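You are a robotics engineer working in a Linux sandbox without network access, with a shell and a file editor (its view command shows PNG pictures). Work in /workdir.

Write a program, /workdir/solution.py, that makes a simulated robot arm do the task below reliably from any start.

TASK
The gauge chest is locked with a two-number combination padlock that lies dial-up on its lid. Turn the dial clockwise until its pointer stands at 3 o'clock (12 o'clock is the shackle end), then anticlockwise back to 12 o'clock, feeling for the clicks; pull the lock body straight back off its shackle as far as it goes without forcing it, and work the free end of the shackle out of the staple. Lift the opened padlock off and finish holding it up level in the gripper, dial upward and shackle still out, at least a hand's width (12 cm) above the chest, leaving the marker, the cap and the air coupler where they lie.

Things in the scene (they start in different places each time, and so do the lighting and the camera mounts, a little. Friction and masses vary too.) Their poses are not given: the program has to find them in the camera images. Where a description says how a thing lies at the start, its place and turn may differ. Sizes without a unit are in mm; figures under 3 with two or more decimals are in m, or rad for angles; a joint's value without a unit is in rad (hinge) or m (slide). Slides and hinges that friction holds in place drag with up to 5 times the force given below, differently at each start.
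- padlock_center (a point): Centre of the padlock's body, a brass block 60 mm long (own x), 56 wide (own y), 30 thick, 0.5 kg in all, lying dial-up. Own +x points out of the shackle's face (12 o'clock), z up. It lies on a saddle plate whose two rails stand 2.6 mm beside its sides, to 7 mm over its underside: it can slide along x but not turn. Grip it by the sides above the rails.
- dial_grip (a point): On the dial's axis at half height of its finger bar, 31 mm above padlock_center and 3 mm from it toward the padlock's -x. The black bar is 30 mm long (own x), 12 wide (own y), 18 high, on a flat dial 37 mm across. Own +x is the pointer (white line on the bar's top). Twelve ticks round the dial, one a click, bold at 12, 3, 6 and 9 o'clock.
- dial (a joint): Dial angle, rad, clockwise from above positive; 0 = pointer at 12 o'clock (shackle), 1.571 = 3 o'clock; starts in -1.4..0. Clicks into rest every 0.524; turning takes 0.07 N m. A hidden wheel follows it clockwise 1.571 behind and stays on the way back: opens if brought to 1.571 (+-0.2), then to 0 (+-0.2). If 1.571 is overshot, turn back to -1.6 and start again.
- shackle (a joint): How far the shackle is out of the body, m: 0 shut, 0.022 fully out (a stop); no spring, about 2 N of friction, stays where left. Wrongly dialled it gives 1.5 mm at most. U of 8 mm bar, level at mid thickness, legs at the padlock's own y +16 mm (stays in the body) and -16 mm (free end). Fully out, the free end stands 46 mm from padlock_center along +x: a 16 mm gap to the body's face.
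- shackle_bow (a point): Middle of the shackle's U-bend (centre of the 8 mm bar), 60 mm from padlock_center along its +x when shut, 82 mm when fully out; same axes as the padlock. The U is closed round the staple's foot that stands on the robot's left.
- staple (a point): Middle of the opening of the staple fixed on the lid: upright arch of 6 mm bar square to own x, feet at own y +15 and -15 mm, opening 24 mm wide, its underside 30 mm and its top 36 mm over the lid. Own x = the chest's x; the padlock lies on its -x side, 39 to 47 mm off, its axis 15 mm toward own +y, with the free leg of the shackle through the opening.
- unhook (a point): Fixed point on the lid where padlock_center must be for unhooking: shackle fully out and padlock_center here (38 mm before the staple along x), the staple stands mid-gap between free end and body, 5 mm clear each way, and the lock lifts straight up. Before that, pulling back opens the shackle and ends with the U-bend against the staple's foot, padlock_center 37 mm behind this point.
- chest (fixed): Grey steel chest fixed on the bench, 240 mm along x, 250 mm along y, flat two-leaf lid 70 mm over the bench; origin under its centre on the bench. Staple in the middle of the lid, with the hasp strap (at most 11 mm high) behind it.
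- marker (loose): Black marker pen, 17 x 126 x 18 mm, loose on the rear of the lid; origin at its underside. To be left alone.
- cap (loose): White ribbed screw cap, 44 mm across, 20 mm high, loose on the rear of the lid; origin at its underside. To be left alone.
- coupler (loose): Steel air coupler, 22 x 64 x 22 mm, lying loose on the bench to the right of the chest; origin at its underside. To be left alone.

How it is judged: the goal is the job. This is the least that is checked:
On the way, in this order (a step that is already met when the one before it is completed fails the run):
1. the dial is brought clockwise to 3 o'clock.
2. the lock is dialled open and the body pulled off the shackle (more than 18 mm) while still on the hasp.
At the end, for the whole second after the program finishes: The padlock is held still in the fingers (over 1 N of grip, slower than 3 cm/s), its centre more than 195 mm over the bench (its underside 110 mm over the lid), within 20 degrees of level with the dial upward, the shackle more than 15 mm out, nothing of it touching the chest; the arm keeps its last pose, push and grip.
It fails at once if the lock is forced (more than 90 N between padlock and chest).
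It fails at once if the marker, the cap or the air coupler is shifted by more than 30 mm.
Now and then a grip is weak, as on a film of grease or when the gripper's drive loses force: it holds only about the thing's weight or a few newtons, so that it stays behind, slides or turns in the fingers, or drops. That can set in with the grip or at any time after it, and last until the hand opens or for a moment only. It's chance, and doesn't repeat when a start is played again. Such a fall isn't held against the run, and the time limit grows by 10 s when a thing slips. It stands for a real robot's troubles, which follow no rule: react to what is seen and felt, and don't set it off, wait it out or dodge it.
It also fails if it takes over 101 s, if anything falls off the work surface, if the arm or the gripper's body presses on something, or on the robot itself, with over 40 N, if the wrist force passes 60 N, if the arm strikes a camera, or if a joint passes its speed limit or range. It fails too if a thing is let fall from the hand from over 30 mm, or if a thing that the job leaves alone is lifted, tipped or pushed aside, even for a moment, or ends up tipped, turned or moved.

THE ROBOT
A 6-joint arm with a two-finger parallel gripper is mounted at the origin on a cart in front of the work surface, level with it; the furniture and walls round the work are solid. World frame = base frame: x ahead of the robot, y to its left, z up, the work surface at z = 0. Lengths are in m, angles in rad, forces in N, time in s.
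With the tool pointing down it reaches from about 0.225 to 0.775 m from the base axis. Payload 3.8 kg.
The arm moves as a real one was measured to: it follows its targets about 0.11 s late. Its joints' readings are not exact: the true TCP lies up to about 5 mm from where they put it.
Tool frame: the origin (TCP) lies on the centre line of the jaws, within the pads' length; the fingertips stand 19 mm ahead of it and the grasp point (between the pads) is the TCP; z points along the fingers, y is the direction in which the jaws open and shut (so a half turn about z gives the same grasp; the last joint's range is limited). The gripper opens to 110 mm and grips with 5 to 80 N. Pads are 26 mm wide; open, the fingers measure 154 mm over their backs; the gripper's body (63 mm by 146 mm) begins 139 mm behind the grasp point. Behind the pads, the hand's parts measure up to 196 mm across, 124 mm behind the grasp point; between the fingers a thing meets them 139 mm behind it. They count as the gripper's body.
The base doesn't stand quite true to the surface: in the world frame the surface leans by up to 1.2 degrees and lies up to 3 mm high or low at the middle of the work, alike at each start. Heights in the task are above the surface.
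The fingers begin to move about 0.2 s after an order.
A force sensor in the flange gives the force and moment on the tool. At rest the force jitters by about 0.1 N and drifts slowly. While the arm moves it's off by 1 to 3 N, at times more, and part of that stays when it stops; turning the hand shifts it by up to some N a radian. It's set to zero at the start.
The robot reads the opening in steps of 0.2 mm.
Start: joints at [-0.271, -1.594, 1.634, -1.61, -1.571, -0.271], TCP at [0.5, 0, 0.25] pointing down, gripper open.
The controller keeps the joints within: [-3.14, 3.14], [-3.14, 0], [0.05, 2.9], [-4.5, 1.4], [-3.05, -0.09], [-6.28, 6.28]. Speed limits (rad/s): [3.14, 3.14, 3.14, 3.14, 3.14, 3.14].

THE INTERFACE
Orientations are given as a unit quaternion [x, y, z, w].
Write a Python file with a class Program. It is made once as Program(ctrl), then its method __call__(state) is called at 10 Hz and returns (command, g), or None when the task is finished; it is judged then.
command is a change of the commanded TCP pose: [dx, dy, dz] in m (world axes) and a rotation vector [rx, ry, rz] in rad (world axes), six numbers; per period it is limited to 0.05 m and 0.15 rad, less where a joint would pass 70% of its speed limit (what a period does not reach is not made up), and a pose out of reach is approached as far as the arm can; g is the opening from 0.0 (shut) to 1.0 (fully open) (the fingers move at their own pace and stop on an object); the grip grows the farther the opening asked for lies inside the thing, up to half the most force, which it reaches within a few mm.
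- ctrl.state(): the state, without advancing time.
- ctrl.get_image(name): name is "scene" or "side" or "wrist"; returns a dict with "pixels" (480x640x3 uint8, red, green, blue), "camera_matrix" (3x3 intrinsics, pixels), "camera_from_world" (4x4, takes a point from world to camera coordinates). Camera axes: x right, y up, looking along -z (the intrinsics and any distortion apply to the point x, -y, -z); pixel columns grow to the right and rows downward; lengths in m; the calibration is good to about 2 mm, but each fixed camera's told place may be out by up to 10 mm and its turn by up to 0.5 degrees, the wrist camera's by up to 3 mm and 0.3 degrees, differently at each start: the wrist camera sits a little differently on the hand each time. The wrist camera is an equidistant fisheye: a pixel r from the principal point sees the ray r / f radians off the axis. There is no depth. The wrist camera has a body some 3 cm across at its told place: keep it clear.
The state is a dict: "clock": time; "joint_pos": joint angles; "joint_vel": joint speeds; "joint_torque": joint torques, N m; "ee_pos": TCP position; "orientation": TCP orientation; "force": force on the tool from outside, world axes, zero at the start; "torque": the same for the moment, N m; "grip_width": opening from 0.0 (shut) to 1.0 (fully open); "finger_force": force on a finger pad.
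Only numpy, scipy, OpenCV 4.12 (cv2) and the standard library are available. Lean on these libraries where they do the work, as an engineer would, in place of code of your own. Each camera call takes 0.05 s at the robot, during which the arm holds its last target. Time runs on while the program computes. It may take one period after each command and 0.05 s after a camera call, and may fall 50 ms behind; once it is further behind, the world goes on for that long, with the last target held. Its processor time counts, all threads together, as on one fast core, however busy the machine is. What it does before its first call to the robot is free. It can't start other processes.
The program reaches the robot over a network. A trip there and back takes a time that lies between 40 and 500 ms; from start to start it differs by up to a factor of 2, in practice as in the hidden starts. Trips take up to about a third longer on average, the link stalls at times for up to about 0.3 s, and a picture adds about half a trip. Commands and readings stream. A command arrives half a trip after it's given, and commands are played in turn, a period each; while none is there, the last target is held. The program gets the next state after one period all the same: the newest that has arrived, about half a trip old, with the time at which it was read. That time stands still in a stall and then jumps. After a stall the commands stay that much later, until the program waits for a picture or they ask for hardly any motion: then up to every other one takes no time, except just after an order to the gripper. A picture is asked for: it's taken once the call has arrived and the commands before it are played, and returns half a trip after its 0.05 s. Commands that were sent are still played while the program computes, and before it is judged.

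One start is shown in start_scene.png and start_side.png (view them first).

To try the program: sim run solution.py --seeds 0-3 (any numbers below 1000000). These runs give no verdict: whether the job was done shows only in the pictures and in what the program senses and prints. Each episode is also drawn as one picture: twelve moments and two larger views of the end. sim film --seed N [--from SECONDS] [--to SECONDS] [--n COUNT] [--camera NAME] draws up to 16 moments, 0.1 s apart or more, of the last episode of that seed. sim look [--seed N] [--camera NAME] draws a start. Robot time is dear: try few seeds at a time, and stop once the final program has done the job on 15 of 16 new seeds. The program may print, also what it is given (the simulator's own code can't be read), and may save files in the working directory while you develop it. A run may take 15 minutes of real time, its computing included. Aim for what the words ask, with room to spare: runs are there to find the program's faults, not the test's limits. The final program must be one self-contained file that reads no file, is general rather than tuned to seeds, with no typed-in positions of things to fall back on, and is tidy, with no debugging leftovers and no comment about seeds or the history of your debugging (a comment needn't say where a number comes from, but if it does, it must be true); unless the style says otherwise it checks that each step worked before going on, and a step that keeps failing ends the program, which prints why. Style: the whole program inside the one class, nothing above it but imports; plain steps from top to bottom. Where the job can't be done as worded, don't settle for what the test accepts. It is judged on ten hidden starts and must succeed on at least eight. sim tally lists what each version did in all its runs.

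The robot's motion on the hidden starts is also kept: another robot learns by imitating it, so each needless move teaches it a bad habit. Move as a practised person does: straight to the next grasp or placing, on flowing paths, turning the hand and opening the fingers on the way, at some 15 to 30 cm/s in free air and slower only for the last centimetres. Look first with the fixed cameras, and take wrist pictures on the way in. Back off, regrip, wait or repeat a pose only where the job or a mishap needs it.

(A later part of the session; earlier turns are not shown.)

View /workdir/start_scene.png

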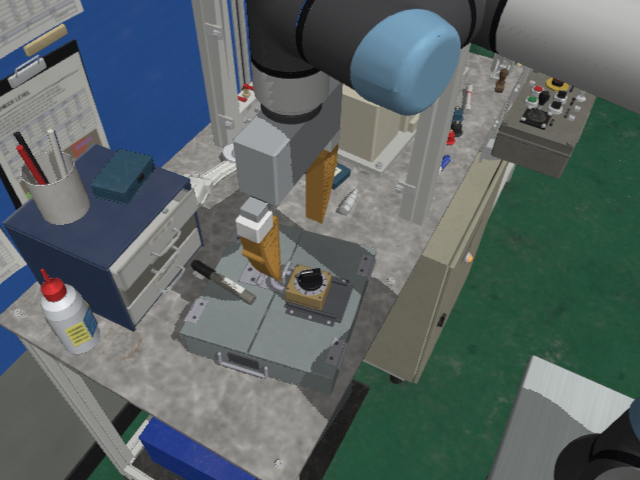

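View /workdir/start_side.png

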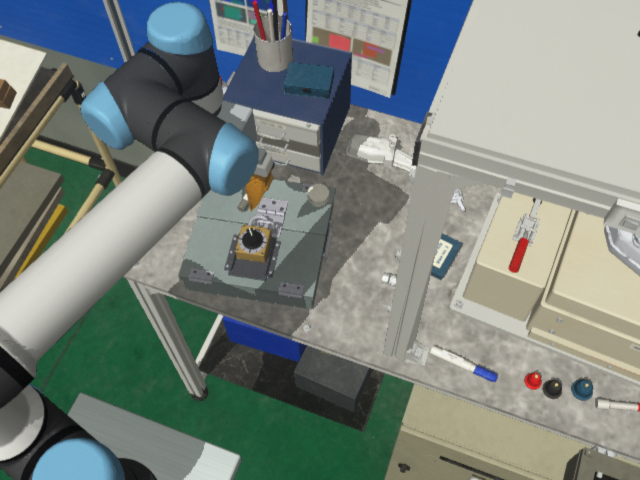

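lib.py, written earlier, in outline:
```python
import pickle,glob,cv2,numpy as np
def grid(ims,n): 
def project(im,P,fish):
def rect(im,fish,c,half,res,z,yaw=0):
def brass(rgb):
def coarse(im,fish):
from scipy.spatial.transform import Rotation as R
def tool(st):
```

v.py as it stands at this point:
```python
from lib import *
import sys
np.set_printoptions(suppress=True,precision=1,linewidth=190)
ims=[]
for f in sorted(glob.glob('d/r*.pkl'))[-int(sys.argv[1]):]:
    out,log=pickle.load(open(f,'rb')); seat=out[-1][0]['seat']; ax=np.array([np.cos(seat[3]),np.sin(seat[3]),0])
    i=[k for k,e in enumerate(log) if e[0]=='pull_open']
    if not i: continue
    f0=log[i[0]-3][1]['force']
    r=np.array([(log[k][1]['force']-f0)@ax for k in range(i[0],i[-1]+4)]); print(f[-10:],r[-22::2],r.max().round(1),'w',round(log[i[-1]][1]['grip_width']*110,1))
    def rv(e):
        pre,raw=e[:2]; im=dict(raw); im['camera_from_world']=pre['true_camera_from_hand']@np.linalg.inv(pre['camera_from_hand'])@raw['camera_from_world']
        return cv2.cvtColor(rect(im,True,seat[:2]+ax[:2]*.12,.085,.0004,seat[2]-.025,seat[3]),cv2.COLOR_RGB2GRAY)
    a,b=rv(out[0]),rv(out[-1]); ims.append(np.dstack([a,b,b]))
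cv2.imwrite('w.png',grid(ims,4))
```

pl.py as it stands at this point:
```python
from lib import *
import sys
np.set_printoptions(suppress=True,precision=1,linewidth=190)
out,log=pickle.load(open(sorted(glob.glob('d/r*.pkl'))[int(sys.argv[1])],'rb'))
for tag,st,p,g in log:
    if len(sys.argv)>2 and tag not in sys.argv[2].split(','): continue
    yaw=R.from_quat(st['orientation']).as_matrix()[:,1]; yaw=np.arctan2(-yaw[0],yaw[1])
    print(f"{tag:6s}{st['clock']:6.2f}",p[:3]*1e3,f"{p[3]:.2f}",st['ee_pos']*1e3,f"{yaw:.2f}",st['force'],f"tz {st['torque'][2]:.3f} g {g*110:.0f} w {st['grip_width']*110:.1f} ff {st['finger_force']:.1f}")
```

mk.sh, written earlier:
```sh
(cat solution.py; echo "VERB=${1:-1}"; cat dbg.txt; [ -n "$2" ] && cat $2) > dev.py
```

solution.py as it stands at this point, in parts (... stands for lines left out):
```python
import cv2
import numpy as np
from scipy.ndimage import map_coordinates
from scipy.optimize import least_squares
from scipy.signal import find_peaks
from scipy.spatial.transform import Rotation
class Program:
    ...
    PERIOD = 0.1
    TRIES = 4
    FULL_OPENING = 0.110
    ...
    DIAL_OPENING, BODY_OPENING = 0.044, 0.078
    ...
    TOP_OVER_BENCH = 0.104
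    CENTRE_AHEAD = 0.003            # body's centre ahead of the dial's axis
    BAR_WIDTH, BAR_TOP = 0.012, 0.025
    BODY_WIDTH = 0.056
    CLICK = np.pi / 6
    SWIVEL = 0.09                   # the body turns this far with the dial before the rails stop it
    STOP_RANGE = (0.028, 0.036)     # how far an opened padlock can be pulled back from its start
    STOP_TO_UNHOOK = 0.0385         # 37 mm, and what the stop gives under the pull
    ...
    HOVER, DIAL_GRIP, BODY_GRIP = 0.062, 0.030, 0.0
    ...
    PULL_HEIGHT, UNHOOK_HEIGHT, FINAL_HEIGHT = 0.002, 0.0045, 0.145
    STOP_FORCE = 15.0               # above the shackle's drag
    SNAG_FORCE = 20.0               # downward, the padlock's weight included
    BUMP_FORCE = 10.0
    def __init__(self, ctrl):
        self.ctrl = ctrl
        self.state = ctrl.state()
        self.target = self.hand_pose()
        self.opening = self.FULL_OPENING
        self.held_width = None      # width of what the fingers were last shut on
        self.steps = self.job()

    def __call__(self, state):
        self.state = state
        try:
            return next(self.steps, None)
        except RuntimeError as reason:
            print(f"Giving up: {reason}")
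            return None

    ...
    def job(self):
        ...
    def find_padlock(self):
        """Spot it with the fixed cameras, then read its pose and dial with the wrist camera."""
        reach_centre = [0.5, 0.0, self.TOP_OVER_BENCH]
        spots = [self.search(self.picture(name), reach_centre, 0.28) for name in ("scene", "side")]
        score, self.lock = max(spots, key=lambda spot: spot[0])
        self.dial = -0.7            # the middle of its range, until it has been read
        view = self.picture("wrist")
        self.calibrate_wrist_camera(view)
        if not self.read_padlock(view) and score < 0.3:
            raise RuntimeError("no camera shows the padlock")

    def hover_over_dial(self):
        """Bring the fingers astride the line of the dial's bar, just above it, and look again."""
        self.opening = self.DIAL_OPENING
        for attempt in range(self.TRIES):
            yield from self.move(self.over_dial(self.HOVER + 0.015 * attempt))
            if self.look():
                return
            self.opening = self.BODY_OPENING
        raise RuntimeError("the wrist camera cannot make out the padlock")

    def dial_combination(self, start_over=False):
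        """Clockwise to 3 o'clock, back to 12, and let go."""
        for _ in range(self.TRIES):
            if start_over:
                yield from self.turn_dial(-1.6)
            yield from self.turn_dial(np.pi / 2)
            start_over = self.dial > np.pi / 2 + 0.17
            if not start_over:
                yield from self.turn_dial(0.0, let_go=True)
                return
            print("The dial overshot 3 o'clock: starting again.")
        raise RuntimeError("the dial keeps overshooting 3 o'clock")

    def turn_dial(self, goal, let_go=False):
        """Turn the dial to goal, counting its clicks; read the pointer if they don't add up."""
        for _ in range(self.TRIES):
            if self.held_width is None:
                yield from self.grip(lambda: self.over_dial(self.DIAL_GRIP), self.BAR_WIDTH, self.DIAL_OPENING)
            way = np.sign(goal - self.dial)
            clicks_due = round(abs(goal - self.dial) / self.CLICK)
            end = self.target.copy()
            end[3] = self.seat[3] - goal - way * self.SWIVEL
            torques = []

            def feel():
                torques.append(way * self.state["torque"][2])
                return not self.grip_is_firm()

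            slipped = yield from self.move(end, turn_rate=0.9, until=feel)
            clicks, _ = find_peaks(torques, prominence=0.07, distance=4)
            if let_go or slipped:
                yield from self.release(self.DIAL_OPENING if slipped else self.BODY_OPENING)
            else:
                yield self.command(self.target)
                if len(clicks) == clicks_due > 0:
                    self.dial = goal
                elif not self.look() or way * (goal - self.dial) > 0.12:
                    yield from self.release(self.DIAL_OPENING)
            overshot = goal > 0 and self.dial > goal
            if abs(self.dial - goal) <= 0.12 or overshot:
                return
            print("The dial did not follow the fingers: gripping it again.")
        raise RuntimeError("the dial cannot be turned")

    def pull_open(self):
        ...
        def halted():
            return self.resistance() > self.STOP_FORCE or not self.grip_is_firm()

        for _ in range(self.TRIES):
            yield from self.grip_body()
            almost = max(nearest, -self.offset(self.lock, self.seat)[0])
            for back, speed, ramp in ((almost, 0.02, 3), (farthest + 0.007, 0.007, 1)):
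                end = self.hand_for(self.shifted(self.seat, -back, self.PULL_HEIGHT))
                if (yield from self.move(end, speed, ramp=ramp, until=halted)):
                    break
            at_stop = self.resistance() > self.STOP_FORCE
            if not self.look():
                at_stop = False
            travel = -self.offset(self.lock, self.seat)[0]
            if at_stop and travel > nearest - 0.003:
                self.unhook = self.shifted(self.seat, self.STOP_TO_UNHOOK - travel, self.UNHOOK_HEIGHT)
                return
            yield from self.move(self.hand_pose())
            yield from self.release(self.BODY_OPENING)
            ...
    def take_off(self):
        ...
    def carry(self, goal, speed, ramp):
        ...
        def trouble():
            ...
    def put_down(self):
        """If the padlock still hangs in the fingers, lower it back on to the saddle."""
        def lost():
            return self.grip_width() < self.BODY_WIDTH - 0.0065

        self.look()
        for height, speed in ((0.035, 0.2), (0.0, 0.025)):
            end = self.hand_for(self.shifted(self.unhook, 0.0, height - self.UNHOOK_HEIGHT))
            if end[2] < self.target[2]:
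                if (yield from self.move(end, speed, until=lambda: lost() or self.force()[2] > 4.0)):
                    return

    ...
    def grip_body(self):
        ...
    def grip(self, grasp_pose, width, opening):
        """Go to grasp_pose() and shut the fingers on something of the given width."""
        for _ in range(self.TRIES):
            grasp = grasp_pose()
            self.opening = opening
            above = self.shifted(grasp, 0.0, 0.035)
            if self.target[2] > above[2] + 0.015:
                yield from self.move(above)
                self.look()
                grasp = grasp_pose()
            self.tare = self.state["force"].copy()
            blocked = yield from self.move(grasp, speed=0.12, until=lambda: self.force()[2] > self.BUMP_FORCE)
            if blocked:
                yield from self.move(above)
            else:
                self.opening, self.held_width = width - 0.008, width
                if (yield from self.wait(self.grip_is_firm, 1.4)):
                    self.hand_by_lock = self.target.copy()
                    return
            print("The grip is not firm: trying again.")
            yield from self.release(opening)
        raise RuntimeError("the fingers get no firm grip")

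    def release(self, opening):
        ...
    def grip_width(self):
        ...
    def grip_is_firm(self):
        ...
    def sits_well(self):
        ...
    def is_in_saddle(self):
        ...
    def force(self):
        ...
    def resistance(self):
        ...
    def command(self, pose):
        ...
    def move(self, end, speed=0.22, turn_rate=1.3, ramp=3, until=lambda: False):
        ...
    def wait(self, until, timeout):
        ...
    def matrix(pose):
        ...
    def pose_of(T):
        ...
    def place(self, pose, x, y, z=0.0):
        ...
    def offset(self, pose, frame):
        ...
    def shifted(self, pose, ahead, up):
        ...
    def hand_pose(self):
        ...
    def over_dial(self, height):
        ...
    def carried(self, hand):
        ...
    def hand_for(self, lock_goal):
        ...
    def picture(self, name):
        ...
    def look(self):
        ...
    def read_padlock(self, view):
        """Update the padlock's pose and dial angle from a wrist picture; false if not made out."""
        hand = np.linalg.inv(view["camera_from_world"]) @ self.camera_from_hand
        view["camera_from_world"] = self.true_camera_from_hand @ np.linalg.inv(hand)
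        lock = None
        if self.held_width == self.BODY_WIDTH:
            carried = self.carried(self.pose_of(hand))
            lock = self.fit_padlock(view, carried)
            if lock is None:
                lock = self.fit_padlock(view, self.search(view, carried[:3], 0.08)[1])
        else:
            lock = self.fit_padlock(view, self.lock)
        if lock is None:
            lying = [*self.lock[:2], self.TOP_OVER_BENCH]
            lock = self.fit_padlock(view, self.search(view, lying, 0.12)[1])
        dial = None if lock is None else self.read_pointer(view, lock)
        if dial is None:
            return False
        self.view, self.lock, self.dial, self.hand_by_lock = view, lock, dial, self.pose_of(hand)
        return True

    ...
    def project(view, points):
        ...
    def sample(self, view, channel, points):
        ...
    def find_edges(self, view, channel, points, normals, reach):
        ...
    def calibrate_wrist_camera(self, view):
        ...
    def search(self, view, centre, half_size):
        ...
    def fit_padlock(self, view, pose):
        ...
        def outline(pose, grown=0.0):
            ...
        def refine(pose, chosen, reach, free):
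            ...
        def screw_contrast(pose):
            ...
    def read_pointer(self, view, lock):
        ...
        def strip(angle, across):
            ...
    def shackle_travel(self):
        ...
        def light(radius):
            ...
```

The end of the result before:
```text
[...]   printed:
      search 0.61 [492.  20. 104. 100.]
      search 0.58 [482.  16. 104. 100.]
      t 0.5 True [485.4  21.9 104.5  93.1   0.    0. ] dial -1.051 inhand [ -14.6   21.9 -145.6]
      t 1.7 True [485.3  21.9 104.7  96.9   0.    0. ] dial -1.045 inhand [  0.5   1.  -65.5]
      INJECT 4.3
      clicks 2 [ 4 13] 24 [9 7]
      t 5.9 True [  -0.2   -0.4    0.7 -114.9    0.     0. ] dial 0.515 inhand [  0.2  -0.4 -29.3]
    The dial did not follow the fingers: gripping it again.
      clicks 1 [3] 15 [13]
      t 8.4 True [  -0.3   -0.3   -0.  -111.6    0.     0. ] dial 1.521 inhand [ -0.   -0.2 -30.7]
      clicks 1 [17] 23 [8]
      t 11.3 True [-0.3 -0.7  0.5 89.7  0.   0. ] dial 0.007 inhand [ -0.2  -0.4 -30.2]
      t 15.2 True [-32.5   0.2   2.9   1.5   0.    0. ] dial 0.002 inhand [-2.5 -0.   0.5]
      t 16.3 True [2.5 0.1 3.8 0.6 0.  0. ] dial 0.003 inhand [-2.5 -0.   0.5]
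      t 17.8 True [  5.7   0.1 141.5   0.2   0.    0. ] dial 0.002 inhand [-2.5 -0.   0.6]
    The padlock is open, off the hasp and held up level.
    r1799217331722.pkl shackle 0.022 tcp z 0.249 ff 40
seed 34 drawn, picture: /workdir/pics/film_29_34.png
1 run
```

```bash
cd /workdir; cat > v.py <<'E'
from lib import *
ims=[]
for n in('230370','290982','289151'):
    out,log=pickle.load(open(glob.glob(f'd/r*{n}.pkl')[0],'rb'))
    k=[i for i,e in enumerate(out) if not e[2]][0]
    for e in out[k:k+2]: ims.append(cv2.resize(e[1]['pixels'][90:390,170:450],None,fx=2,fy=2,interpolation=cv2.INTER_CUBIC))
cv2.imwrite('w.png',grid(ims[::2]+ims[1::2],3))
E
python3 v.py; n=$(ls d/r*.pkl | grep -n 290982 | cut -d: -f1); python3 pl.py $((n-1)) | awk '$2>13.3 && $2<16.8' | cut -c1-150; sim film --seed 32 --from 13.6 --to 16.6 --n 12 --camera scene
```

View /workdir/w.png

```text
carry  13.53 [525.9 -24.8 118.6] 0.31 [525.3 -24.7 107.6] 0.31 [ 0.5 -0.2 -5.5] tz 0.007 g 48 w 53.6 ff 40.0
carry  13.63 [525.9 -24.8 129.1] 0.31 [525.4 -24.7 108.5] 0.31 [ 0.6  0.  -5.9] tz 0.007 g 48 w 53.6 ff 40.0
carry  13.73 [525.9 -24.8 143.2] 0.31 [525.3 -24.7 112.4] 0.31 [ 1.  -0.3 -6.2] tz 0.018 g 48 w 53.6 ff 40.0
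carry  13.83 [525.9 -24.8 160.7] 0.31 [525.4 -24.6 119.8] 0.31 [ 0.3 -1.  -6. ] tz 0.019 g 48 w 53.6 ff 40.0
carry  13.94 [525.9 -24.8 178.3] 0.31 [525.4 -24.7 130.3] 0.31 [ 1.   0.3 -7. ] tz 0.009 g 48 w 53.6 ff 40.0
carry  14.03 [525.9 -24.8 195.9] 0.31 [525.4 -24.7 142.6] 0.31 [ 1.7 -0.8 -7. ] tz 0.002 g 48 w 53.6 ff 40.0
put_down 14.13 [525.9 -24.8 189.5] 0.31 [525.7 -24.8 159.3] 0.31 [ 0.6 -0.4 -4.9] tz 0.007 g 48 w 55.4 ff 3.0
put_down 14.52 [525.9 -24.8 176.8] 0.31 [525.9 -24.8 195.8] 0.31 [ 0.8 -0.3 -0.4] tz -0.005 g 48 w 55.7 ff 0.0
put_down 14.61 [525.9 -24.8 157.6] 0.31 [526.  -24.8 194.7] 0.31 [ 0.8 -0.3  0.5] tz 0.001 g 48 w 55.7 ff 0.0
put_down 14.72 [525.9 -24.7 144.9] 0.31 [526.1 -24.9 187.8] 0.31 [1.  0.2 0.2] tz -0.002 g 48 w 55.7 ff 0.0
put_down 14.82 [525.9 -24.7 138.5] 0.31 [526.3 -24.9 173.4] 0.31 [ 0.7 -0.2  0.3] tz 0.006 g 48 w 55.7 ff 0.0
put_down 14.92 [525.9 -24.7 137.8] 0.31 [526.  -24.8 158.4] 0.31 [-0.2 -1.2 -1.1] tz 0.003 g 48 w 55.7 ff 0.0
put_down 15.03 [525.9 -24.7 136.2] 0.31 [525.8 -24.7 145.4] 0.31 [ 0.4 -0.5 -0.6] tz 0.003 g 48 w 55.7 ff 0.0
put_down 15.12 [525.9 -24.7 133.9] 0.31 [525.7 -24.7 139.8] 0.31 [ 0.7 -0.1  0.3] tz 0.014 g 48 w 55.7 ff 0.0
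put_down 15.22 [525.9 -24.7 131.5] 0.31 [525.8 -24.7 137.5] 0.31 [0.4 0.1 0.8] tz -0.007 g 48 w 55.7 ff 0.0
put_down 15.32 [525.9 -24.7 129.2] 0.31 [525.9 -24.8 136. ] 0.31 [ 1.1 -0.1  0.6] tz -0.004 g 48 w 55.7 ff 0.0
put_down 15.41 [525.9 -24.7 126.9] 0.31 [525.9 -24.7 134. ] 0.31 [ 0.9 -0.2  0.6] tz 0.010 g 48 w 55.7 ff 0.0
put_down 15.52 [525.9 -24.7 124.5] 0.31 [525.9 -24.8 131.5] 0.31 [ 0.8 -0.3  0.6] tz 0.001 g 48 w 55.7 ff 0.0
put_down 15.62 [525.9 -24.7 122.2] 0.31 [525.9 -24.7 129.1] 0.31 [ 0.6 -0.3  0.5] tz 0.003 g 48 w 55.7 ff 0.0
put_down 15.72 [525.9 -24.7 119.9] 0.31 [525.9 -24.8 126.8] 0.31 [ 1.1 -0.5 -0. ] tz 0.006 g 48 w 55.7 ff 0.0
put_down 15.82 [525.9 -24.7 117.5] 0.31 [525.9 -24.7 124.5] 0.31 [0.7 0.4 0.7] tz -0.002 g 48 w 55.7 ff 0.0
put_down 15.92 [525.9 -24.7 115.2] 0.31 [526.  -24.6 122.2] 0.31 [-0.3  2.2  2.9] tz 0.033 g 48 w 55.7 ff 1.4
put_down 16.02 [525.9 -24.7 112.9] 0.31 [525.9 -24.4 119.7] 0.31 [0.2 2.7 3.2] tz 0.047 g 48 w 55.7 ff 2.1
release 16.12 [525.9 -24.7 112.9] 0.31 [525.9 -24.4 117.4] 0.31 [-0.7  2.3  4.3] tz 0.058 g 78 w 55.7 ff 2.8
release 16.23 [525.9 -24.7 112.9] 0.31 [526.  -24.3 115.1] 0.31 [-0.2  3.5  5.2] tz 0.075 g 78 w 55.7 ff 3.5
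release 16.32 [525.9 -24.7 112.9] 0.31 [526.  -24.3 113.5] 0.31 [-0.1  3.7  6.4] tz 0.050 g 78 w 55.7 ff 3.8
grip   16.43 [523.2 -25.7 111.6] 0.33 [526.  -24.3 113.2] 0.31 [0.9 1.2 1.8] tz -0.003 g 78 w 57.3 ff 0.4
grip   16.69 [517.7 -27.7 109.1] 0.35 [525.9 -24.7 112.9] 0.31 [1.  0.1 0.5] tz 0.006 g 78 w 77.9 ff 0.0
grip   16.79 [512.2 -29.7 106.6] 0.38 [525.1 -25.1 112.5] 0.32 [ 1.4 -0.2  0.8] tz 0.004 g 78 w 77.9 ff 0.0
picture: /workdir/pics/part_0_32.png
```

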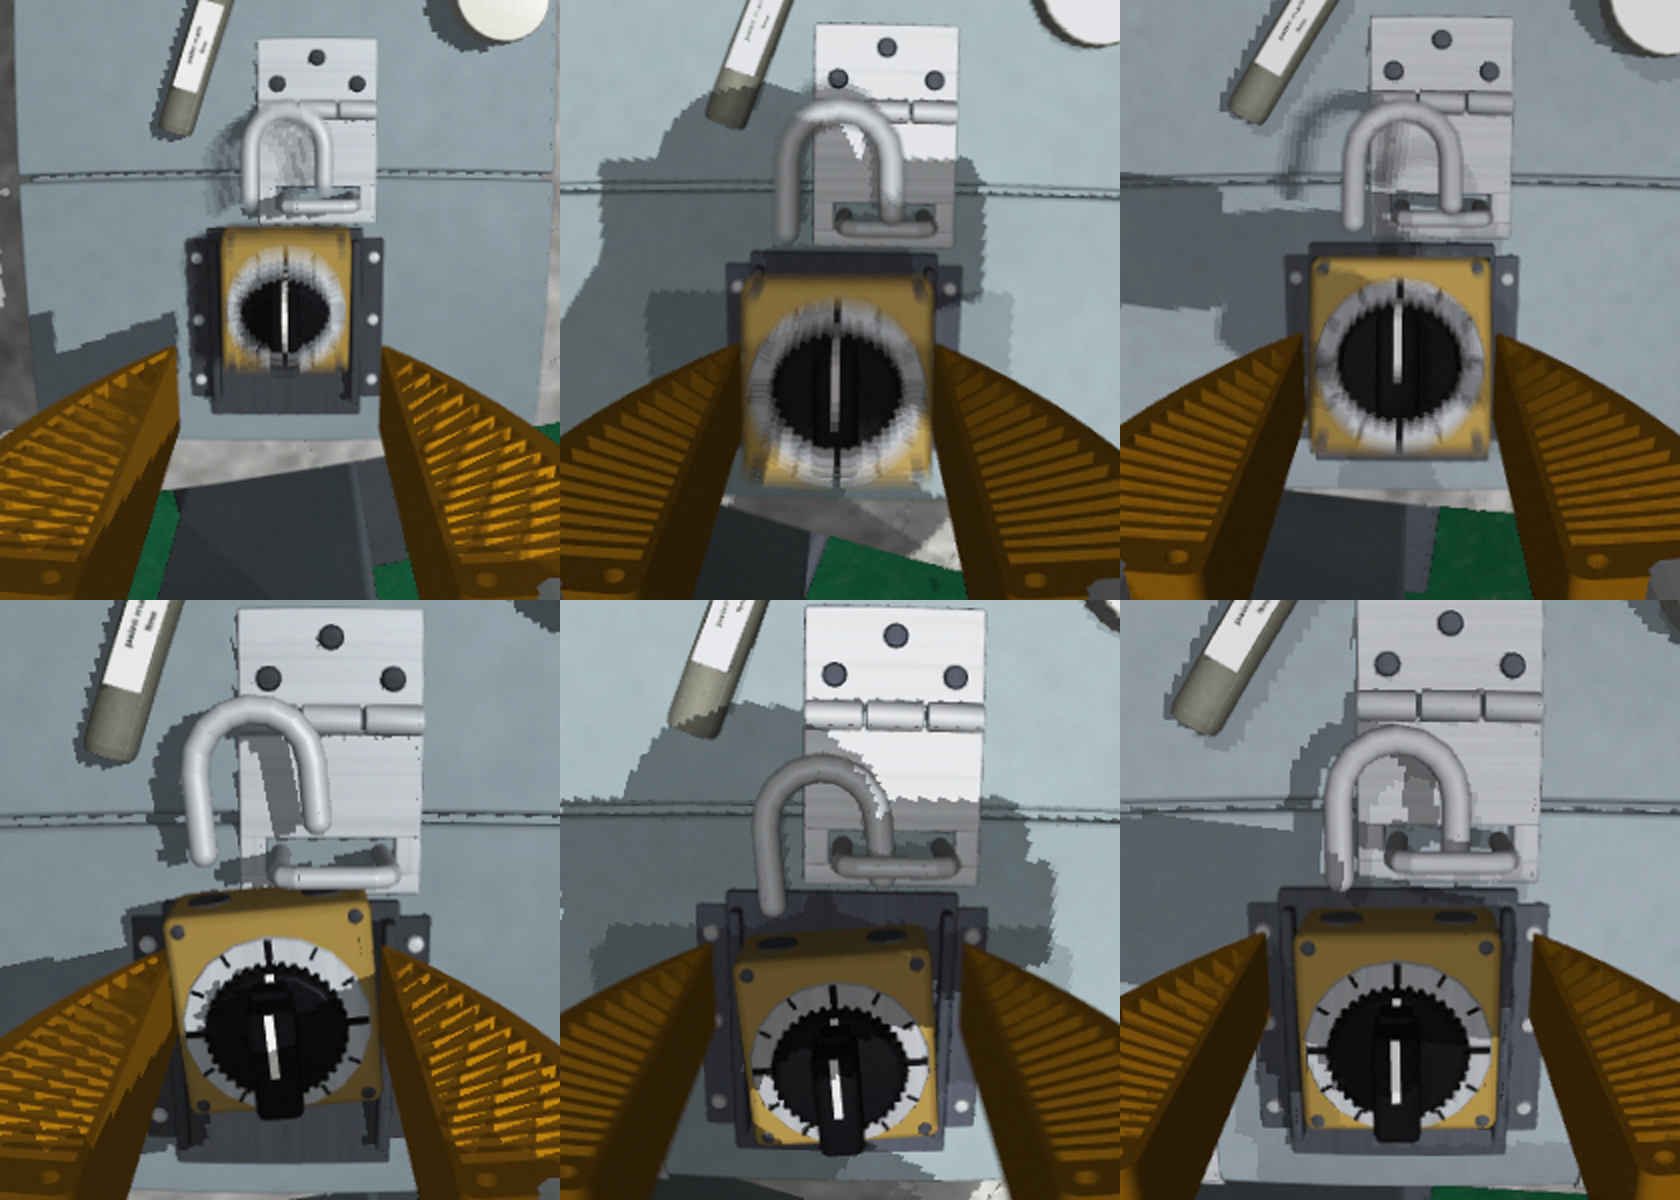

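```bash
cd /workdir; python3 - <<'E'
s=open('solution.py').read()
def rep(a,b):
    global s
    assert a in s,a
    s=s.replace(a,b)
rep("""        def lost():
            return self.grip_width() < self.BODY_WIDTH - 0.0065

        self.look()""","""        def landed_or_lost():
            return self.force()[2] > 4.0 or self.state["finger_force"] < 0.5

        self.look()""")
rep("until=lambda: lost() or self.force()[2] > 4.0","until=landed_or_lost")
rep("""        for _ in range(self.TRIES):
            if self.look():
                return
            self.opening = self.FULL_OPENING
            yield from self.move(self.shifted(self.target, 0.0, 0.04))
""","""        for attempt in range(self.TRIES):
            if self.look():
                return
            if attempt > 0:     # it was not just blurred by a fall: get a wider view
                self.opening = self.FULL_OPENING
                yield from self.move(self.shifted(self.target, 0.0, 0.04))
""")
open('solution.py','w').write(s)
E
cat > i.txt <<'E'
_Q=Program
class Program(_Q):
    first=True
    def carry(s,goal,speed,ramp):
        if goal[2]>.2 and s.first:
            s.first=False
            off=[(-.012,0,0),(0,.009,0),(.012,-.012,.15),(-.01,.016,-.25)][int(abs(s.seat[1])*1e4)%4 if False else K]
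            g=np.r_[s.place(goal,off[0],off[1],-.03),goal[3]+off[2],0,0]
            yield from s.move(s.hand_for(s.shifted(goal,0,-.05))); yield from s.move(s.hand_for(g)); s.opening=.062
            for i in range(2): yield s.command(s.target)
            s.opening=.048; print('  INJECT drop',off)
        return (yield from super().carry(goal,speed,ramp))
E
sed -i 's/for i in range(2): yield/for i in range(3): yield/' i.txt
for k in 0 1 2 3; do (cat i.txt; echo K=$k) > j.txt; sh mk.sh 1 j.txt; mv dev.py injD$k.py; sim run injD$k.py --seeds 4$k > o$k.txt & done; wait; for k in 0 1 2 3; do head -2 o$k.txt; sed -n '/INJECT/,$p' o$k.txt; done
cat > j.txt <<'E'
_Q=Program
class Program(_Q):
    first=True
    def turn_dial(s,goal,let_go=False):
        if goal>1 and s.first:
            s.first=False; yield from super().turn_dial(goal+.524); print('  INJECT unseen overshoot'); s.dial=goal
        else: yield from super().turn_dial(goal,let_go)
E
sh mk.sh 1 j.txt; mv dev.py injE.py; sim run injE.py --seeds 44
```

```text
seed 40: ran (20.87 s, 0.24 s of it while the program computed)
  peaks (forces smoothed over 0.04 s; joint_speed as a share of its limit): {'wrist_N': 24.56, 'joint_speed': 0.43}
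      INJECT drop (-0.012, 0, 0)
      t 15.9 True [ -7.7  -0.1  90.8 -11.5   0.    0. ] dial 0.007 inhand [ -2.8  -0.3 -23.9]
    The padlock slipped: gripping it again.
      search 0.66 [ 485.6  -68.1  104.  -200. ]
      t 16.2 True [ -14.2   -2.3    6.5    8.2 -251.5   -9.1] dial -0.005 inhand [  -9.4   -2.6 -108.2]
      t 17.1 True [ -14.    -2.5    5.7    9.8 -258.6   -4.3] dial -0.000 inhand [ -5.2  -0.5 -43.3]
      t 19.4 True [-13.6  -2.7 139.8   9.2   0.    0. ] dial -0.008 inhand [-2.5 -0.1  0.7]
    The padlock is open, off the hasp and held up level.
    r1799217462985.pkl shackle 0.021 tcp z 0.249 ff 40
seed 40 drawn, picture: /workdir/pics/film_30_40.png
1 run
seed 41: ran (22.08 s, 0.21 s of it while the program computed)
  peaks (forces smoothed over 0.04 s; joint_speed as a share of its limit): {'wrist_N': 28.21, 'joint_speed': 0.39}
      INJECT drop (0, 0.009, 0)
      search 0.34 [ 540.8   18.5  219.9 -100. ]
      t 16.8 True [  1.6  -0.5   9.3  58.5  83.5 -83.3] dial -0.002 inhand [  -4.1   -9.4 -105.7]
    The padlock slipped: gripping it again.
      t 17.2 True [   0.3   -7.2    4.   130.4   31.2 -146.1] dial 0.004 inhand [  -5.5  -15.4 -113.6]
      t 18.1 True [   0.9   -7.     4.1  132.1   24.7 -150.4] dial -0.000 inhand [ -2.4  -0.6 -43.5]
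      t 20.6 True [  1.1  -7.1 140.2 129.9   0.    0. ] dial 0.002 inhand [-2.7 -0.1  0.3]
    The padlock is open, off the hasp and held up level.
    r1799217447748.pkl shackle 0.022 tcp z 0.249 ff 40
seed 41 drawn, picture: /workdir/pics/film_31_41.png
1 run
seed 42: ran (18.04 s, 0.47 s of it while the program computed)
  peaks (forces smoothed over 0.04 s; joint_speed as a share of its limit): {'wrist_N': 26.62, 'joint_speed': 0.38}
      INJECT drop (0.012, -0.012, 0.15)
      search 0.37 [ 505.6 -100.1  220.6 -300. ]
      search 0.37 [ 472.3 -106.3  104.    -0. ]
      t 14.3 False [ 5.8  0.2  3.8 -0.7  0.   0. ] dial -0.005 inhand [-2.6 -0.   0.6]
    The padlock slipped: gripping it again.
      search 0.35 [ 420.3 -140.3  104.   400. ]
      t 14.7 False [ 5.8  0.2  3.8 -0.7  0.   0. ] dial -0.005 inhand [-2.6 -0.   0.6]
      search 0.31 [ 452.3 -116.3  104.   200. ]
      t 14.9 False [ 5.8  0.2  3.8 -0.7  0.   0. ] dial -0.005 inhand [-2.6 -0.   0.6]
      search 0.32 [ 454.3 -118.3  104.   300. ]
      t 15.6 False [ 5.8  0.2  3.8 -0.7  0.   0. ] dial -0.005 inhand [-2.6 -0.   0.6]
      search 0.32 [ 456.3 -116.3  104.   200. ]
      t 16.2 False [ 5.8  0.2  3.8 -0.7  0.   0. ] dial -0.005 inhand [-2.6 -0.   0.6]
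    Giving up: the padlock is lost from view
    r1799217450786.pkl shackle 0.017 tcp z 0.326 ff 0
seed 42 drawn, picture: /workdir/pics/film_32_42.png
1 run
seed 43: ran (20.5 s, 0.39 s of it while the program computed)
  peaks (forces smoothed over 0.04 s; joint_speed as a share of its limit): {'wrist_N': 25.93, 'joint_speed': 0.44}
      INJECT drop (-0.01, 0.016, -0.25)
      search 0.36 [514.2 -97.4 219.9  -0. ]
      search 0.66 [ 486.1 -104.8  104.   100. ]
      t 15.2 False [ 1.6  0.2  3.8 -0.1  0.   0. ] dial -0.002 inhand [-2.8 -0.1  0.5]
    The padlock slipped: gripping it again.
      search 0.67 [ 488.1 -108.8  104.   100. ]
      t 15.7 True [ -13.6   10.7    9.8 -214.6 -217.1  160.3] dial 0.003 inhand [ -11.7   -6.1 -107.6]
      t 16.7 True [ -13.5   10.7    9.8 -216.2 -224.5  172. ] dial -0.000 inhand [ -2.8  -0.1 -35.8]
      t 19.0 True [ -13.5   10.8  139.5 -214.4    0.     0. ] dial 0.006 inhand [-3.  -0.1  0.2]
    The padlock is open, off the hasp and held up level.
    r1799217463039.pkl shackle 0.023 tcp z 0.249 ff 40
seed 43 drawn, picture: /workdir/pics/film_33_43.png
1 run
seed 44: ran (31.1 s)
  peaks (forces smoothed over 0.04 s; joint_speed as a share of its limit): {'wrist_N': 35.04, 'joint_speed': 0.45}
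  printed:
      search 0.48 [498. -74. 104.  -0.]
      search 0.58 [494. -80. 104.  -0.]
      t 0.5 True [489.8 -69.2 105.2 -44.7   0.    0. ] dial -1.046 inhand [ -10.2  -69.2 -144.9]
      t 1.6 True [491.4 -69.6 104.8 -38.5   0.    0. ] dial -1.045 inhand [ -2.8  -3.4 -66.9]
      clicks 4 [ 4 10 23 29] 39 [10  7  9 15]
      t 6.8 True [ -0.2  -0.1   1.7 -99.5   0.    0. ] dial 2.072 inhand [  0.9  -0.2 -28.6]
      INJECT unseen overshoot
      clicks 3 [ 5 11 17] 29 [11 10  7]
      t 10.3 True [ 0.7 -0.4  1.2 70.7  0.   0. ] dial -0.005 inhand [  0.7  -0.5 -28.7]
      t 12.4 True [-9.7  0.   2.5 41.6  0.   0. ] dial -0.000 inhand [-2.3 -0.1  0.3]
      t 13.2 True [-9.1  0.3  1.5 33.6  0.   0. ] dial -0.002 inhand [-0.9  0.1 -0.9]
    The padlock is still locked: dialling again.
      clicks 3 [ 4 12 17] 22 [12 15 22]
      clicks 4 [ 5 11 17 23] 41 [24 20 17 15]
      t 21.0 True [ -8.8   0.3   1.6 -49.6   0.    0. ] dial 1.591 inhand [  0.   -0.1 -30.1]
      clicks 2 [ 4 11] 23 [16  7]
      t 24.2 True [-8.6 -0.2  1.3 16.3  0.   0. ] dial -0.001 inhand [  0.5  -0.6 -30.2]
      t 27.3 True [-29.6   0.1   2.9  -0.4   0.    0. ] dial -0.002 inhand [-2.3 -0.1  0.4]
      t 28.2 True [5.4 0.1 3.8 0.4 0.  0. ] dial -0.000 inhand [-2.4 -0.1  0.4]
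      t 29.6 True [  8.7   0.  139.9   0.1   0.    0. ] dial 0.001 inhand [-2.4 -0.1  0.5]
    The padlock is open, off the hasp and held up level.
    r1799217536440.pkl shackle 0.021 tcp z 0.249 ff 40
seed 44 drawn, picture: /workdir/pics/film_34_44.png
1 run
```

View /workdir/pics/film_32_42.png

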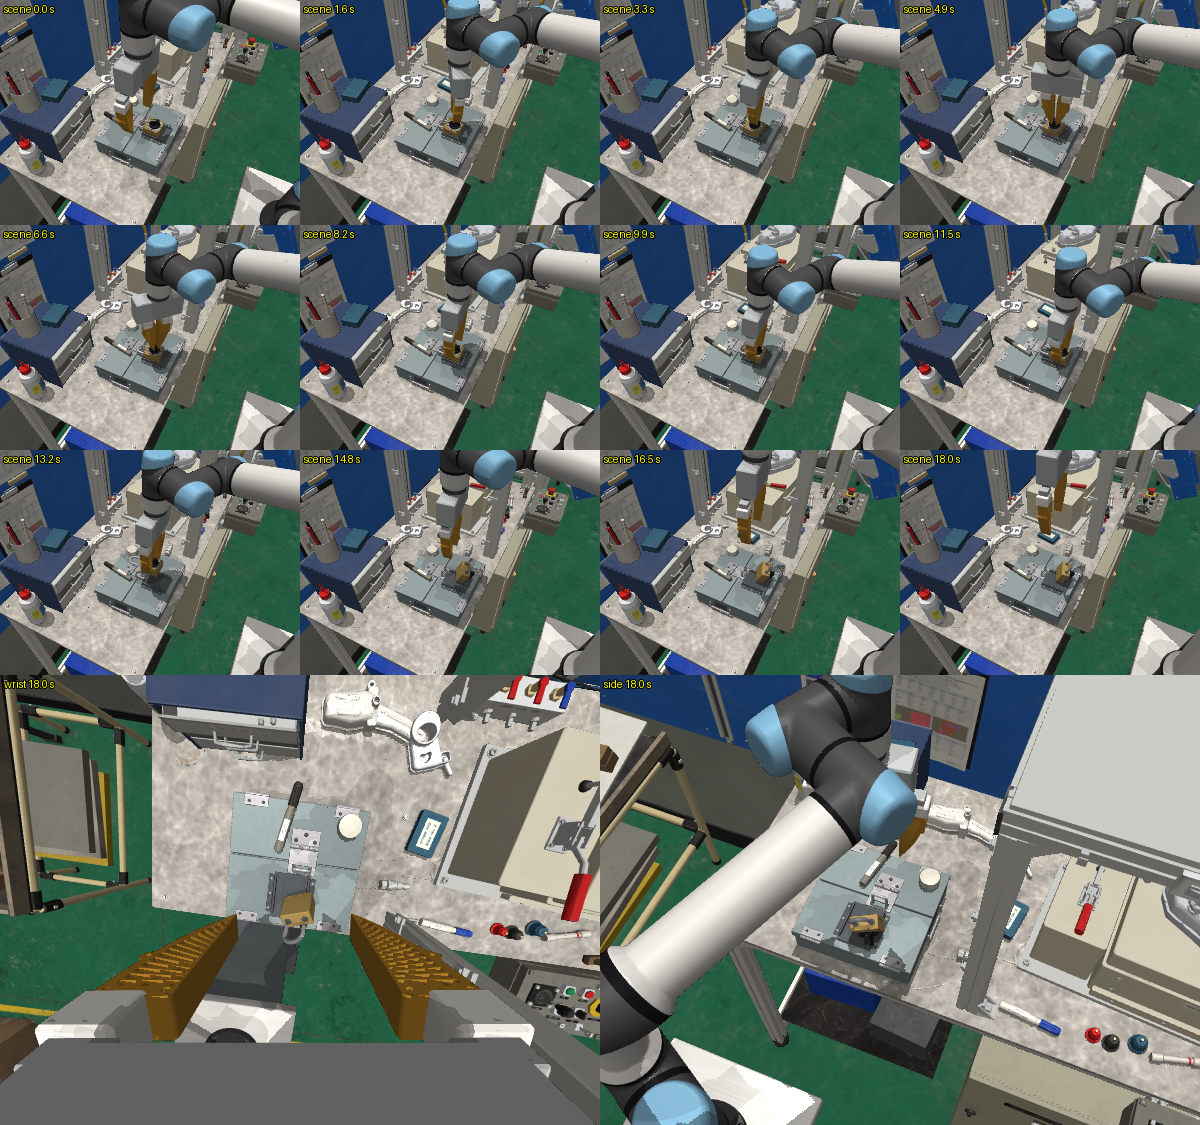

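```bash
cd /workdir; python3 - <<'E'
s=open('solution.py').read()
def rep(a,b):
    global s
    assert a in s,a
    s=s.replace(a,b)
def between(a,b,new):
    global s
    i=s.index(a); j=s.index(b,i); s=s[:i]+new+s[j:]
between("        self.target = self.hand_pose()","        self.steps","""        self.target = self.hand_pose()      # the hand's commanded pose
        self.opening = self.FULL_OPENING    # the fingers' commanded opening
        self.held_width = None              # width of what the fingers are shut on
        self.tare = np.zeros(3)             # force reading just before the last grip
        self.lock = None                    # the padlock's pose, as last seen
        self.dial = -0.7                    # its dial angle: mid-range until it has been read
        self.hand_by_lock = None            # the hand's pose that goes with self.lock
        self.view = None                    # the picture that showed it
        self.seat = None                    # the padlock's pose at the start
        self.unhook = None                  # its pose with the staple in the shackle's gap
        self.camera_from_hand = None        # the wrist camera's mount, as told
        self.true_camera_from_hand = None   # and as measured
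""")
between("        reach_centre = ","    def hover_over_dial","""        below_hand = [*self.target[:2], self.TOP_OVER_BENCH]
        spots = [self.search(self.picture(name), below_hand, 0.28) for name in ("scene", "side")]
        spots.sort(key=lambda spot: -spot[0])
        view = self.picture("wrist")
        self.calibrate_wrist_camera(view)
        for _, self.lock in spots:
            if self.read_padlock(view):
                return
        score, self.lock = spots[0]     # a finger may hide it from the wrist camera for now
        if score < 0.4:
            raise RuntimeError("no camera shows the padlock")

""")
rep("""        view["camera_from_world"] = self.true_camera_from_hand @ np.linalg.inv(hand)
        lock = None
""","""        view = dict(view, camera_from_world=self.true_camera_from_hand @ np.linalg.inv(hand))
""")
rep("self.DIAL_OPENING if slipped else self.BODY_OPENING","self.BODY_OPENING if let_go else self.DIAL_OPENING")
rep("""            self.tare = self.state["force"].copy()
""","""            yield from self.wait(lambda: self.grip_width() > opening - 0.010, 1.0)
            self.tare = self.state["force"].copy()
""")
rep("""            at_stop = self.resistance() > self.STOP_FORCE
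            if not self.look():
                at_stop = False
""","""            felt_stop = self.resistance() > self.STOP_FORCE
            at_stop = self.look() and felt_stop
""")
rep("""            yield from self.move(self.hand_pose())
""","""            yield from self.move(self.hand_pose())      # take the strain off before letting go
""")
open('solution.py','w').write(s)
E
cat solution.py | sed -n 1,330p; awk 'length>120' solution.py
```

```bash
cd /workdir; sim run solution.py --seeds 1000-1007
```

```text
import cv2
import numpy as np
from scipy.ndimage import map_coordinates
from scipy.optimize import least_squares
from scipy.signal import find_peaks
from scipy.spatial.transform import Rotation


class Program:
    """Dial the padlock open, pull it off its shackle, unhook it and hold it up.

    A pose is [x, y, z, yaw, pitch, roll] in the world. The padlock's pose is that of the
    point where the dial's axis meets the top face, with x toward the shackle. The hand's
    pose is that of the TCP, with all angles zero when it points down, camera toward +x.
    """

    PERIOD = 0.1
    TRIES = 4
    FULL_OPENING = 0.110

    # Openings of the fingers on the way to a grip.
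    DIAL_OPENING, BODY_OPENING = 0.044, 0.078

    # The padlock.
    TOP_OVER_BENCH = 0.104
    CENTRE_AHEAD = 0.003            # body's centre ahead of the dial's axis
    BAR_WIDTH, BAR_TOP = 0.012, 0.025
    BODY_WIDTH = 0.056
    CLICK = np.pi / 6
    SWIVEL = 0.09                   # the body turns this far with the dial before the rails stop it
    STOP_RANGE = (0.028, 0.036)     # how far an opened padlock can be pulled back from its start
    STOP_TO_UNHOOK = 0.0385         # 37 mm, and what the stop gives under the pull

    # Heights of the TCP over the padlock's top face.
    HOVER, DIAL_GRIP, BODY_GRIP = 0.062, 0.030, 0.0

    # Heights of the carried padlock over its seat. On the way forward the shackle passes
    # over the marker's tip and still fits through the staple.
    PULL_HEIGHT, UNHOOK_HEIGHT, FINAL_HEIGHT = 0.002, 0.0045, 0.145

    STOP_FORCE = 15.0               # above the shackle's drag
    SNAG_FORCE = 20.0               # downward, the padlock's weight included
    BUMP_FORCE = 10.0

    def __init__(self, ctrl):
        self.ctrl = ctrl
        self.state = ctrl.state()
        self.target = self.hand_pose()      # the hand's commanded pose
        self.opening = self.FULL_OPENING    # the fingers' commanded opening
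        self.held_width = None              # width of what the fingers are shut on
        self.tare = np.zeros(3)             # force reading just before the last grip
        self.lock = None                    # the padlock's pose, as last seen
        self.dial = -0.7                    # its dial angle: mid-range until it has been read
        self.hand_by_lock = None            # the hand's pose that goes with self.lock
        self.view = None                    # the picture that showed it
        self.seat = None                    # the padlock's pose at the start
        self.unhook = None                  # its pose with the staple in the shackle's gap
        self.camera_from_hand = None        # the wrist camera's mount, as told
        self.true_camera_from_hand = None   # and as measured
        self.steps = self.job()

    def __call__(self, state):
        self.state = state
        try:
            return next(self.steps, None)
        except RuntimeError as reason:
            print(f"Giving up: {reason}")
            return None

    # ------------------------------------------------------------------ the job

    def job(self):
        self.find_padlock()
        yield from self.hover_over_dial()
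        self.seat = self.lock.copy()    # it starts centred between the rails and square to them
        yield from self.dial_combination()
        yield from self.pull_open()
        yield from self.take_off()
        print("The padlock is open, off the hasp and held up level.")

    def find_padlock(self):
        """Spot it with the fixed cameras, then read its pose and dial with the wrist camera."""
        below_hand = [*self.target[:2], self.TOP_OVER_BENCH]
        spots = [self.search(self.picture(name), below_hand, 0.28) for name in ("scene", "side")]
        spots.sort(key=lambda spot: -spot[0])
        view = self.picture("wrist")
        self.calibrate_wrist_camera(view)
        for _, self.lock in spots:
            if self.read_padlock(view):
                return
        score, self.lock = spots[0]     # a finger may hide it from the wrist camera for now
        if score < 0.4:
            raise RuntimeError("no camera shows the padlock")

    def hover_over_dial(self):
        """Bring the fingers astride the line of the dial's bar, just above it, and look again."""
        self.opening = self.DIAL_OPENING
        for attempt in range(self.TRIES):
            yield from self.move(self.over_dial(self.HOVER + 0.015 * attempt))
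            if self.look():
                return
            self.opening = self.BODY_OPENING
        raise RuntimeError("the wrist camera cannot make out the padlock")

    def dial_combination(self, start_over=False):
        """Clockwise to 3 o'clock, back to 12, and let go."""
        for _ in range(self.TRIES):
            if start_over:
                yield from self.turn_dial(-1.6)
            yield from self.turn_dial(np.pi / 2)
            start_over = self.dial > np.pi / 2 + 0.17
            if not start_over:
                yield from self.turn_dial(0.0, let_go=True)
                return
            print("The dial overshot 3 o'clock: starting again.")
        raise RuntimeError("the dial keeps overshooting 3 o'clock")

    def turn_dial(self, goal, let_go=False):
        """Turn the dial to goal, counting its clicks; read the pointer if they don't add up."""
        for _ in range(self.TRIES):
            if self.held_width is None:
                yield from self.grip(lambda: self.over_dial(self.DIAL_GRIP), self.BAR_WIDTH, self.DIAL_OPENING)
            way = np.sign(goal - self.dial)
            clicks_due = round(abs(goal - self.dial) / self.CLICK)
            end = self.target.copy()
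            end[3] = self.seat[3] - goal - way * self.SWIVEL
            torques = []

            def feel():
                torques.append(way * self.state["torque"][2])
                return not self.grip_is_firm()

            slipped = yield from self.move(end, turn_rate=0.9, until=feel)
            clicks, _ = find_peaks(torques, prominence=0.07, distance=4)
            if let_go or slipped:
                yield from self.release(self.BODY_OPENING if let_go else self.DIAL_OPENING)
            else:
                yield self.command(self.target)
                if len(clicks) == clicks_due > 0:
                    self.dial = goal
                elif not self.look() or way * (goal - self.dial) > 0.12:
                    yield from self.release(self.DIAL_OPENING)
            overshot = goal > 0 and self.dial > goal
            if abs(self.dial - goal) <= 0.12 or overshot:
                return
            print("The dial did not follow the fingers: gripping it again.")
        raise RuntimeError("the dial cannot be turned")

    def pull_open(self):
        """Draw the body straight back until the shackle is felt to reach its stop."""
        nearest, farthest = self.STOP_RANGE

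        def halted():
            return self.resistance() > self.STOP_FORCE or not self.grip_is_firm()

        for _ in range(self.TRIES):
            yield from self.grip_body()
            almost = max(nearest, -self.offset(self.lock, self.seat)[0])
            for back, speed, ramp in ((almost, 0.02, 3), (farthest + 0.007, 0.007, 1)):
                end = self.hand_for(self.shifted(self.seat, -back, self.PULL_HEIGHT))
                if (yield from self.move(end, speed, ramp=ramp, until=halted)):
                    break
            felt_stop = self.resistance() > self.STOP_FORCE
            at_stop = self.look() and felt_stop
            travel = -self.offset(self.lock, self.seat)[0]
            if at_stop and travel > nearest - 0.003:
                self.unhook = self.shifted(self.seat, self.STOP_TO_UNHOOK - travel, self.UNHOOK_HEIGHT)
                return
            yield from self.move(self.hand_pose())      # take the strain off before letting go
            yield from self.release(self.BODY_OPENING)
            if at_stop and travel < 0.018:
                print("The padlock is still locked: dialling again.")
                yield from self.move(self.shifted(self.target, 0.0, self.DIAL_GRIP))
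                yield from self.dial_combination(start_over=True)
            else:
                print("The padlock slipped during the pull: gripping it again.")
        raise RuntimeError("the padlock cannot be pulled open")

    def take_off(self):
        """Slide the padlock forward until the staple is in the shackle's gap, and lift it clear."""
        for _ in range(self.TRIES):
            if self.held_width is None:
                yield from self.grip_body()
            if not self.is_in_saddle() or (yield from self.carry(self.unhook, speed=0.07, ramp=3)):
                x, y, _, yaw = self.carried(self.target)[:4]
                top = np.array([x, y, self.seat[2] + self.FINAL_HEIGHT, yaw, 0.0, 0.0])
                if (yield from self.carry(top, speed=0.2, ramp=5)):
                    break
                yield from self.put_down()
            print("The padlock slipped: gripping it again.")
            yield from self.release(self.BODY_OPENING)
        else:
            raise RuntimeError("the padlock cannot be lifted off")
        yield from self.wait(lambda: np.abs(self.state["joint_vel"]).max() < 0.03, 1.0)
        if self.shackle_travel() < 0.016:
            raise RuntimeError("the padlock is off, but its shackle looks pushed in")

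    def carry(self, goal, speed, ramp):
        """Take the held padlock to goal; true if it is seen there, level and well held."""
        def trouble():
            return (self.force()[2] < -self.SNAG_FORCE or self.resistance() < -self.STOP_FORCE
                    or not self.grip_is_firm())

        for _ in range(2):
            if (yield from self.move(self.hand_for(goal), speed, ramp=ramp, until=trouble)):
                return False
            if not (self.look() and self.grip_is_firm() and self.sits_well()):
                return False
            miss = self.carried(self.target) - goal
            if np.linalg.norm(miss[:3]) < 0.002 and np.hypot(*miss[4:]) < 0.1:
                return True
        return False

    def put_down(self):
        """If the padlock still hangs in the fingers, lower it back on to the saddle."""
        def landed_or_lost():
            return self.force()[2] > 4.0 or self.state["finger_force"] < 0.5

        self.look()
        for height, speed in ((0.035, 0.2), (0.0, 0.025)):
            end = self.hand_for(self.shifted(self.unhook, 0.0, height - self.UNHOOK_HEIGHT))
            if end[2] < self.target[2]:
                if (yield from self.move(end, speed, until=landed_or_lost)):
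                    return

    # ------------------------------------------------------------------ gripping

    def grip_body(self):
        yield from self.grip(lambda: self.shifted(self.lock, self.CENTRE_AHEAD, self.BODY_GRIP),
                             self.BODY_WIDTH, self.BODY_OPENING)

    def grip(self, grasp_pose, width, opening):
        """Go to grasp_pose() and shut the fingers on something of the given width."""
        for _ in range(self.TRIES):
            grasp = grasp_pose()
            self.opening = opening
            above = self.shifted(grasp, 0.0, 0.035)
            if self.target[2] > above[2] + 0.015:
                yield from self.move(above)
                self.look()
                grasp = grasp_pose()
            yield from self.wait(lambda: self.grip_width() > opening - 0.010, 1.0)
            self.tare = self.state["force"].copy()
            blocked = yield from self.move(grasp, speed=0.12, until=lambda: self.force()[2] > self.BUMP_FORCE)
            if blocked:
                yield from self.move(above)
            else:
                self.opening, self.held_width = width - 0.008, width
                if (yield from self.wait(self.grip_is_firm, 1.4)):
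                    self.hand_by_lock = self.target.copy()
                    return
            print("The grip is not firm: trying again.")
            yield from self.release(opening)
        raise RuntimeError("the fingers get no firm grip")

    def release(self, opening):
        """Open the fingers and see how the padlock lies."""
        self.opening, self.held_width = opening, None
        yield self.command(self.target)
        yield from self.wait(lambda: self.grip_width() > 0.6 * opening and self.state["finger_force"] < 1, 1.5)
        for attempt in range(self.TRIES):
            if self.look():
                return
            if attempt > 0:     # it was not just blurred by a fall: get a wider view
                self.opening = self.FULL_OPENING
                yield from self.move(self.shifted(self.target, 0.0, 0.04))
        raise RuntimeError("the padlock is lost from view")

    def grip_width(self):
        return self.state["grip_width"] * self.FULL_OPENING

    def grip_is_firm(self):
        return self.state["finger_force"] > 20 and self.grip_width() < self.held_width + 0.002

    def sits_well(self):
        """The padlock, as last seen, is well inside the fingers."""
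        along, _, up = self.offset(self.lock, self.hand_by_lock)
        return abs(along + self.CENTRE_AHEAD) < 0.012 and abs(up + self.BODY_GRIP) < 0.006

    def is_in_saddle(self):
        _, aside, up = self.offset(self.lock, self.seat)
        return abs(aside) < 0.006 and up < 0.008 and np.hypot(*self.lock[4:]) < 0.2

    def force(self):
        return self.state["force"] - self.tare

    def resistance(self):
        """Force on the hand along the rails, toward the staple."""
        return self.force() @ self.matrix(self.seat)[:3, 0]

    # ------------------------------------------------------------------ moving

    def command(self, pose):
        turn = Rotation.from_euler("ZYX", pose[3:]) * Rotation.from_euler("ZYX", self.target[3:]).inv()
        change = np.r_[pose[:3] - self.target[:3], turn.as_rotvec()]
        self.target = pose.copy()
        return change, self.opening / self.FULL_OPENING

    def move(self, end, speed=0.22, turn_rate=1.3, ramp=3, until=lambda: False):
        """Straight move, easing in and out over ramp periods; true if until() cut it short."""
        start = self.target.copy()
        way = end - start
        duration = max(np.linalg.norm(way[:3]) / speed, np.linalg.norm(way[3:]) / turn_rate)
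        pace = np.convolve(np.ones(int(duration / self.PERIOD) + 1), np.ones(ramp))
        for share in np.cumsum(pace) / pace.sum():
            if until():
                return True
            yield self.command(start + share * way)
        return until()

    def wait(self, until, timeout):
        for _ in range(round(timeout / self.PERIOD)):
            if until():
                return True
            yield self.command(self.target)
        return False

    # ------------------------------------------------------------------ poses

    @staticmethod
    def matrix(pose):
        T = np.eye(4)
        T[:3, :3], T[:3, 3] = Rotation.from_euler("ZYX", pose[3:]).as_matrix(), pose[:3]
        return T

    @staticmethod
    def pose_of(T):
        return np.r_[T[:3, 3], Rotation.from_matrix(T[:3, :3]).as_euler("ZYX")]

    def place(self, pose, x, y, z=0.0):
```

```text
seed 1000: ran (16.67 s)
  peaks (forces smoothed over 0.04 s; joint_speed as a share of its limit): {'wrist_N': 30.1, 'joint_speed': 0.28}
  printed:
    The padlock is open, off the hasp and held up level.
seed 1001: ran (16.84 s, 0.05 s of it while the program computed)
  peaks (forces smoothed over 0.04 s; joint_speed as a share of its limit): {'wrist_N': 26.27, 'joint_speed': 0.28}
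  printed:
    The padlock is open, off the hasp and held up level.
seed 1002: ran (16.98 s)
  peaks (forces smoothed over 0.04 s; joint_speed as a share of its limit): {'wrist_N': 24.15, 'joint_speed': 0.46}
  printed:
    The padlock is open, off the hasp and held up level.
seed 1003: ran (16.17 s, 0.05 s of it while the program computed)
  peaks (forces smoothed over 0.04 s; joint_speed as a share of its limit): {'wrist_N': 26.39, 'joint_speed': 0.28}
  printed:
    The padlock is open, off the hasp and held up level.
seed 1004: ran (16.73 s)
  peaks (forces smoothed over 0.04 s; joint_speed as a share of its limit): {'wrist_N': 28.11, 'joint_speed': 0.35}
  printed:
    The padlock is open, off the hasp and held up level.
seed 1005: ran (16.8 s, 0.05 s of it while the program computed)
  peaks (forces smoothed over 0.04 s; joint_speed as a share of its limit): {'wrist_N': 24.91, 'joint_speed': 0.29}
  printed:
    The padlock is open, off the hasp and held up level.
seed 1006: ran (21.32 s, 0.05 s of it while the program computed)
  peaks (forces smoothed over 0.04 s; joint_speed as a share of its limit): {'wrist_N': 28.0, 'joint_speed': 0.4}
  printed:
    The padlock slipped during the pull: gripping it again.
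    The padlock is open, off the hasp and held up level.
seed 1007: ran (16.78 s)
  peaks (forces smoothed over 0.04 s; joint_speed as a share of its limit): {'wrist_N': 29.02, 'joint_speed': 0.28}
  printed:
    The padlock is open, off the hasp and held up level.
seed 1000 drawn, picture: /workdir/pics/film_42_1000.png
seed 1001 drawn, picture: /workdir/pics/film_42_1001.png
seed 1002 drawn, picture: /workdir/pics/film_42_1002.png
seed 1003 drawn, picture: /workdir/pics/film_42_1003.png
seed 1004 drawn, picture: /workdir/pics/film_42_1004.png
seed 1005 drawn, picture: /workdir/pics/film_42_1005.png
seed 1006 drawn, picture: /workdir/pics/film_42_1006.png
seed 1007 drawn, picture: /workdir/pics/film_42_1007.png
8 run
```

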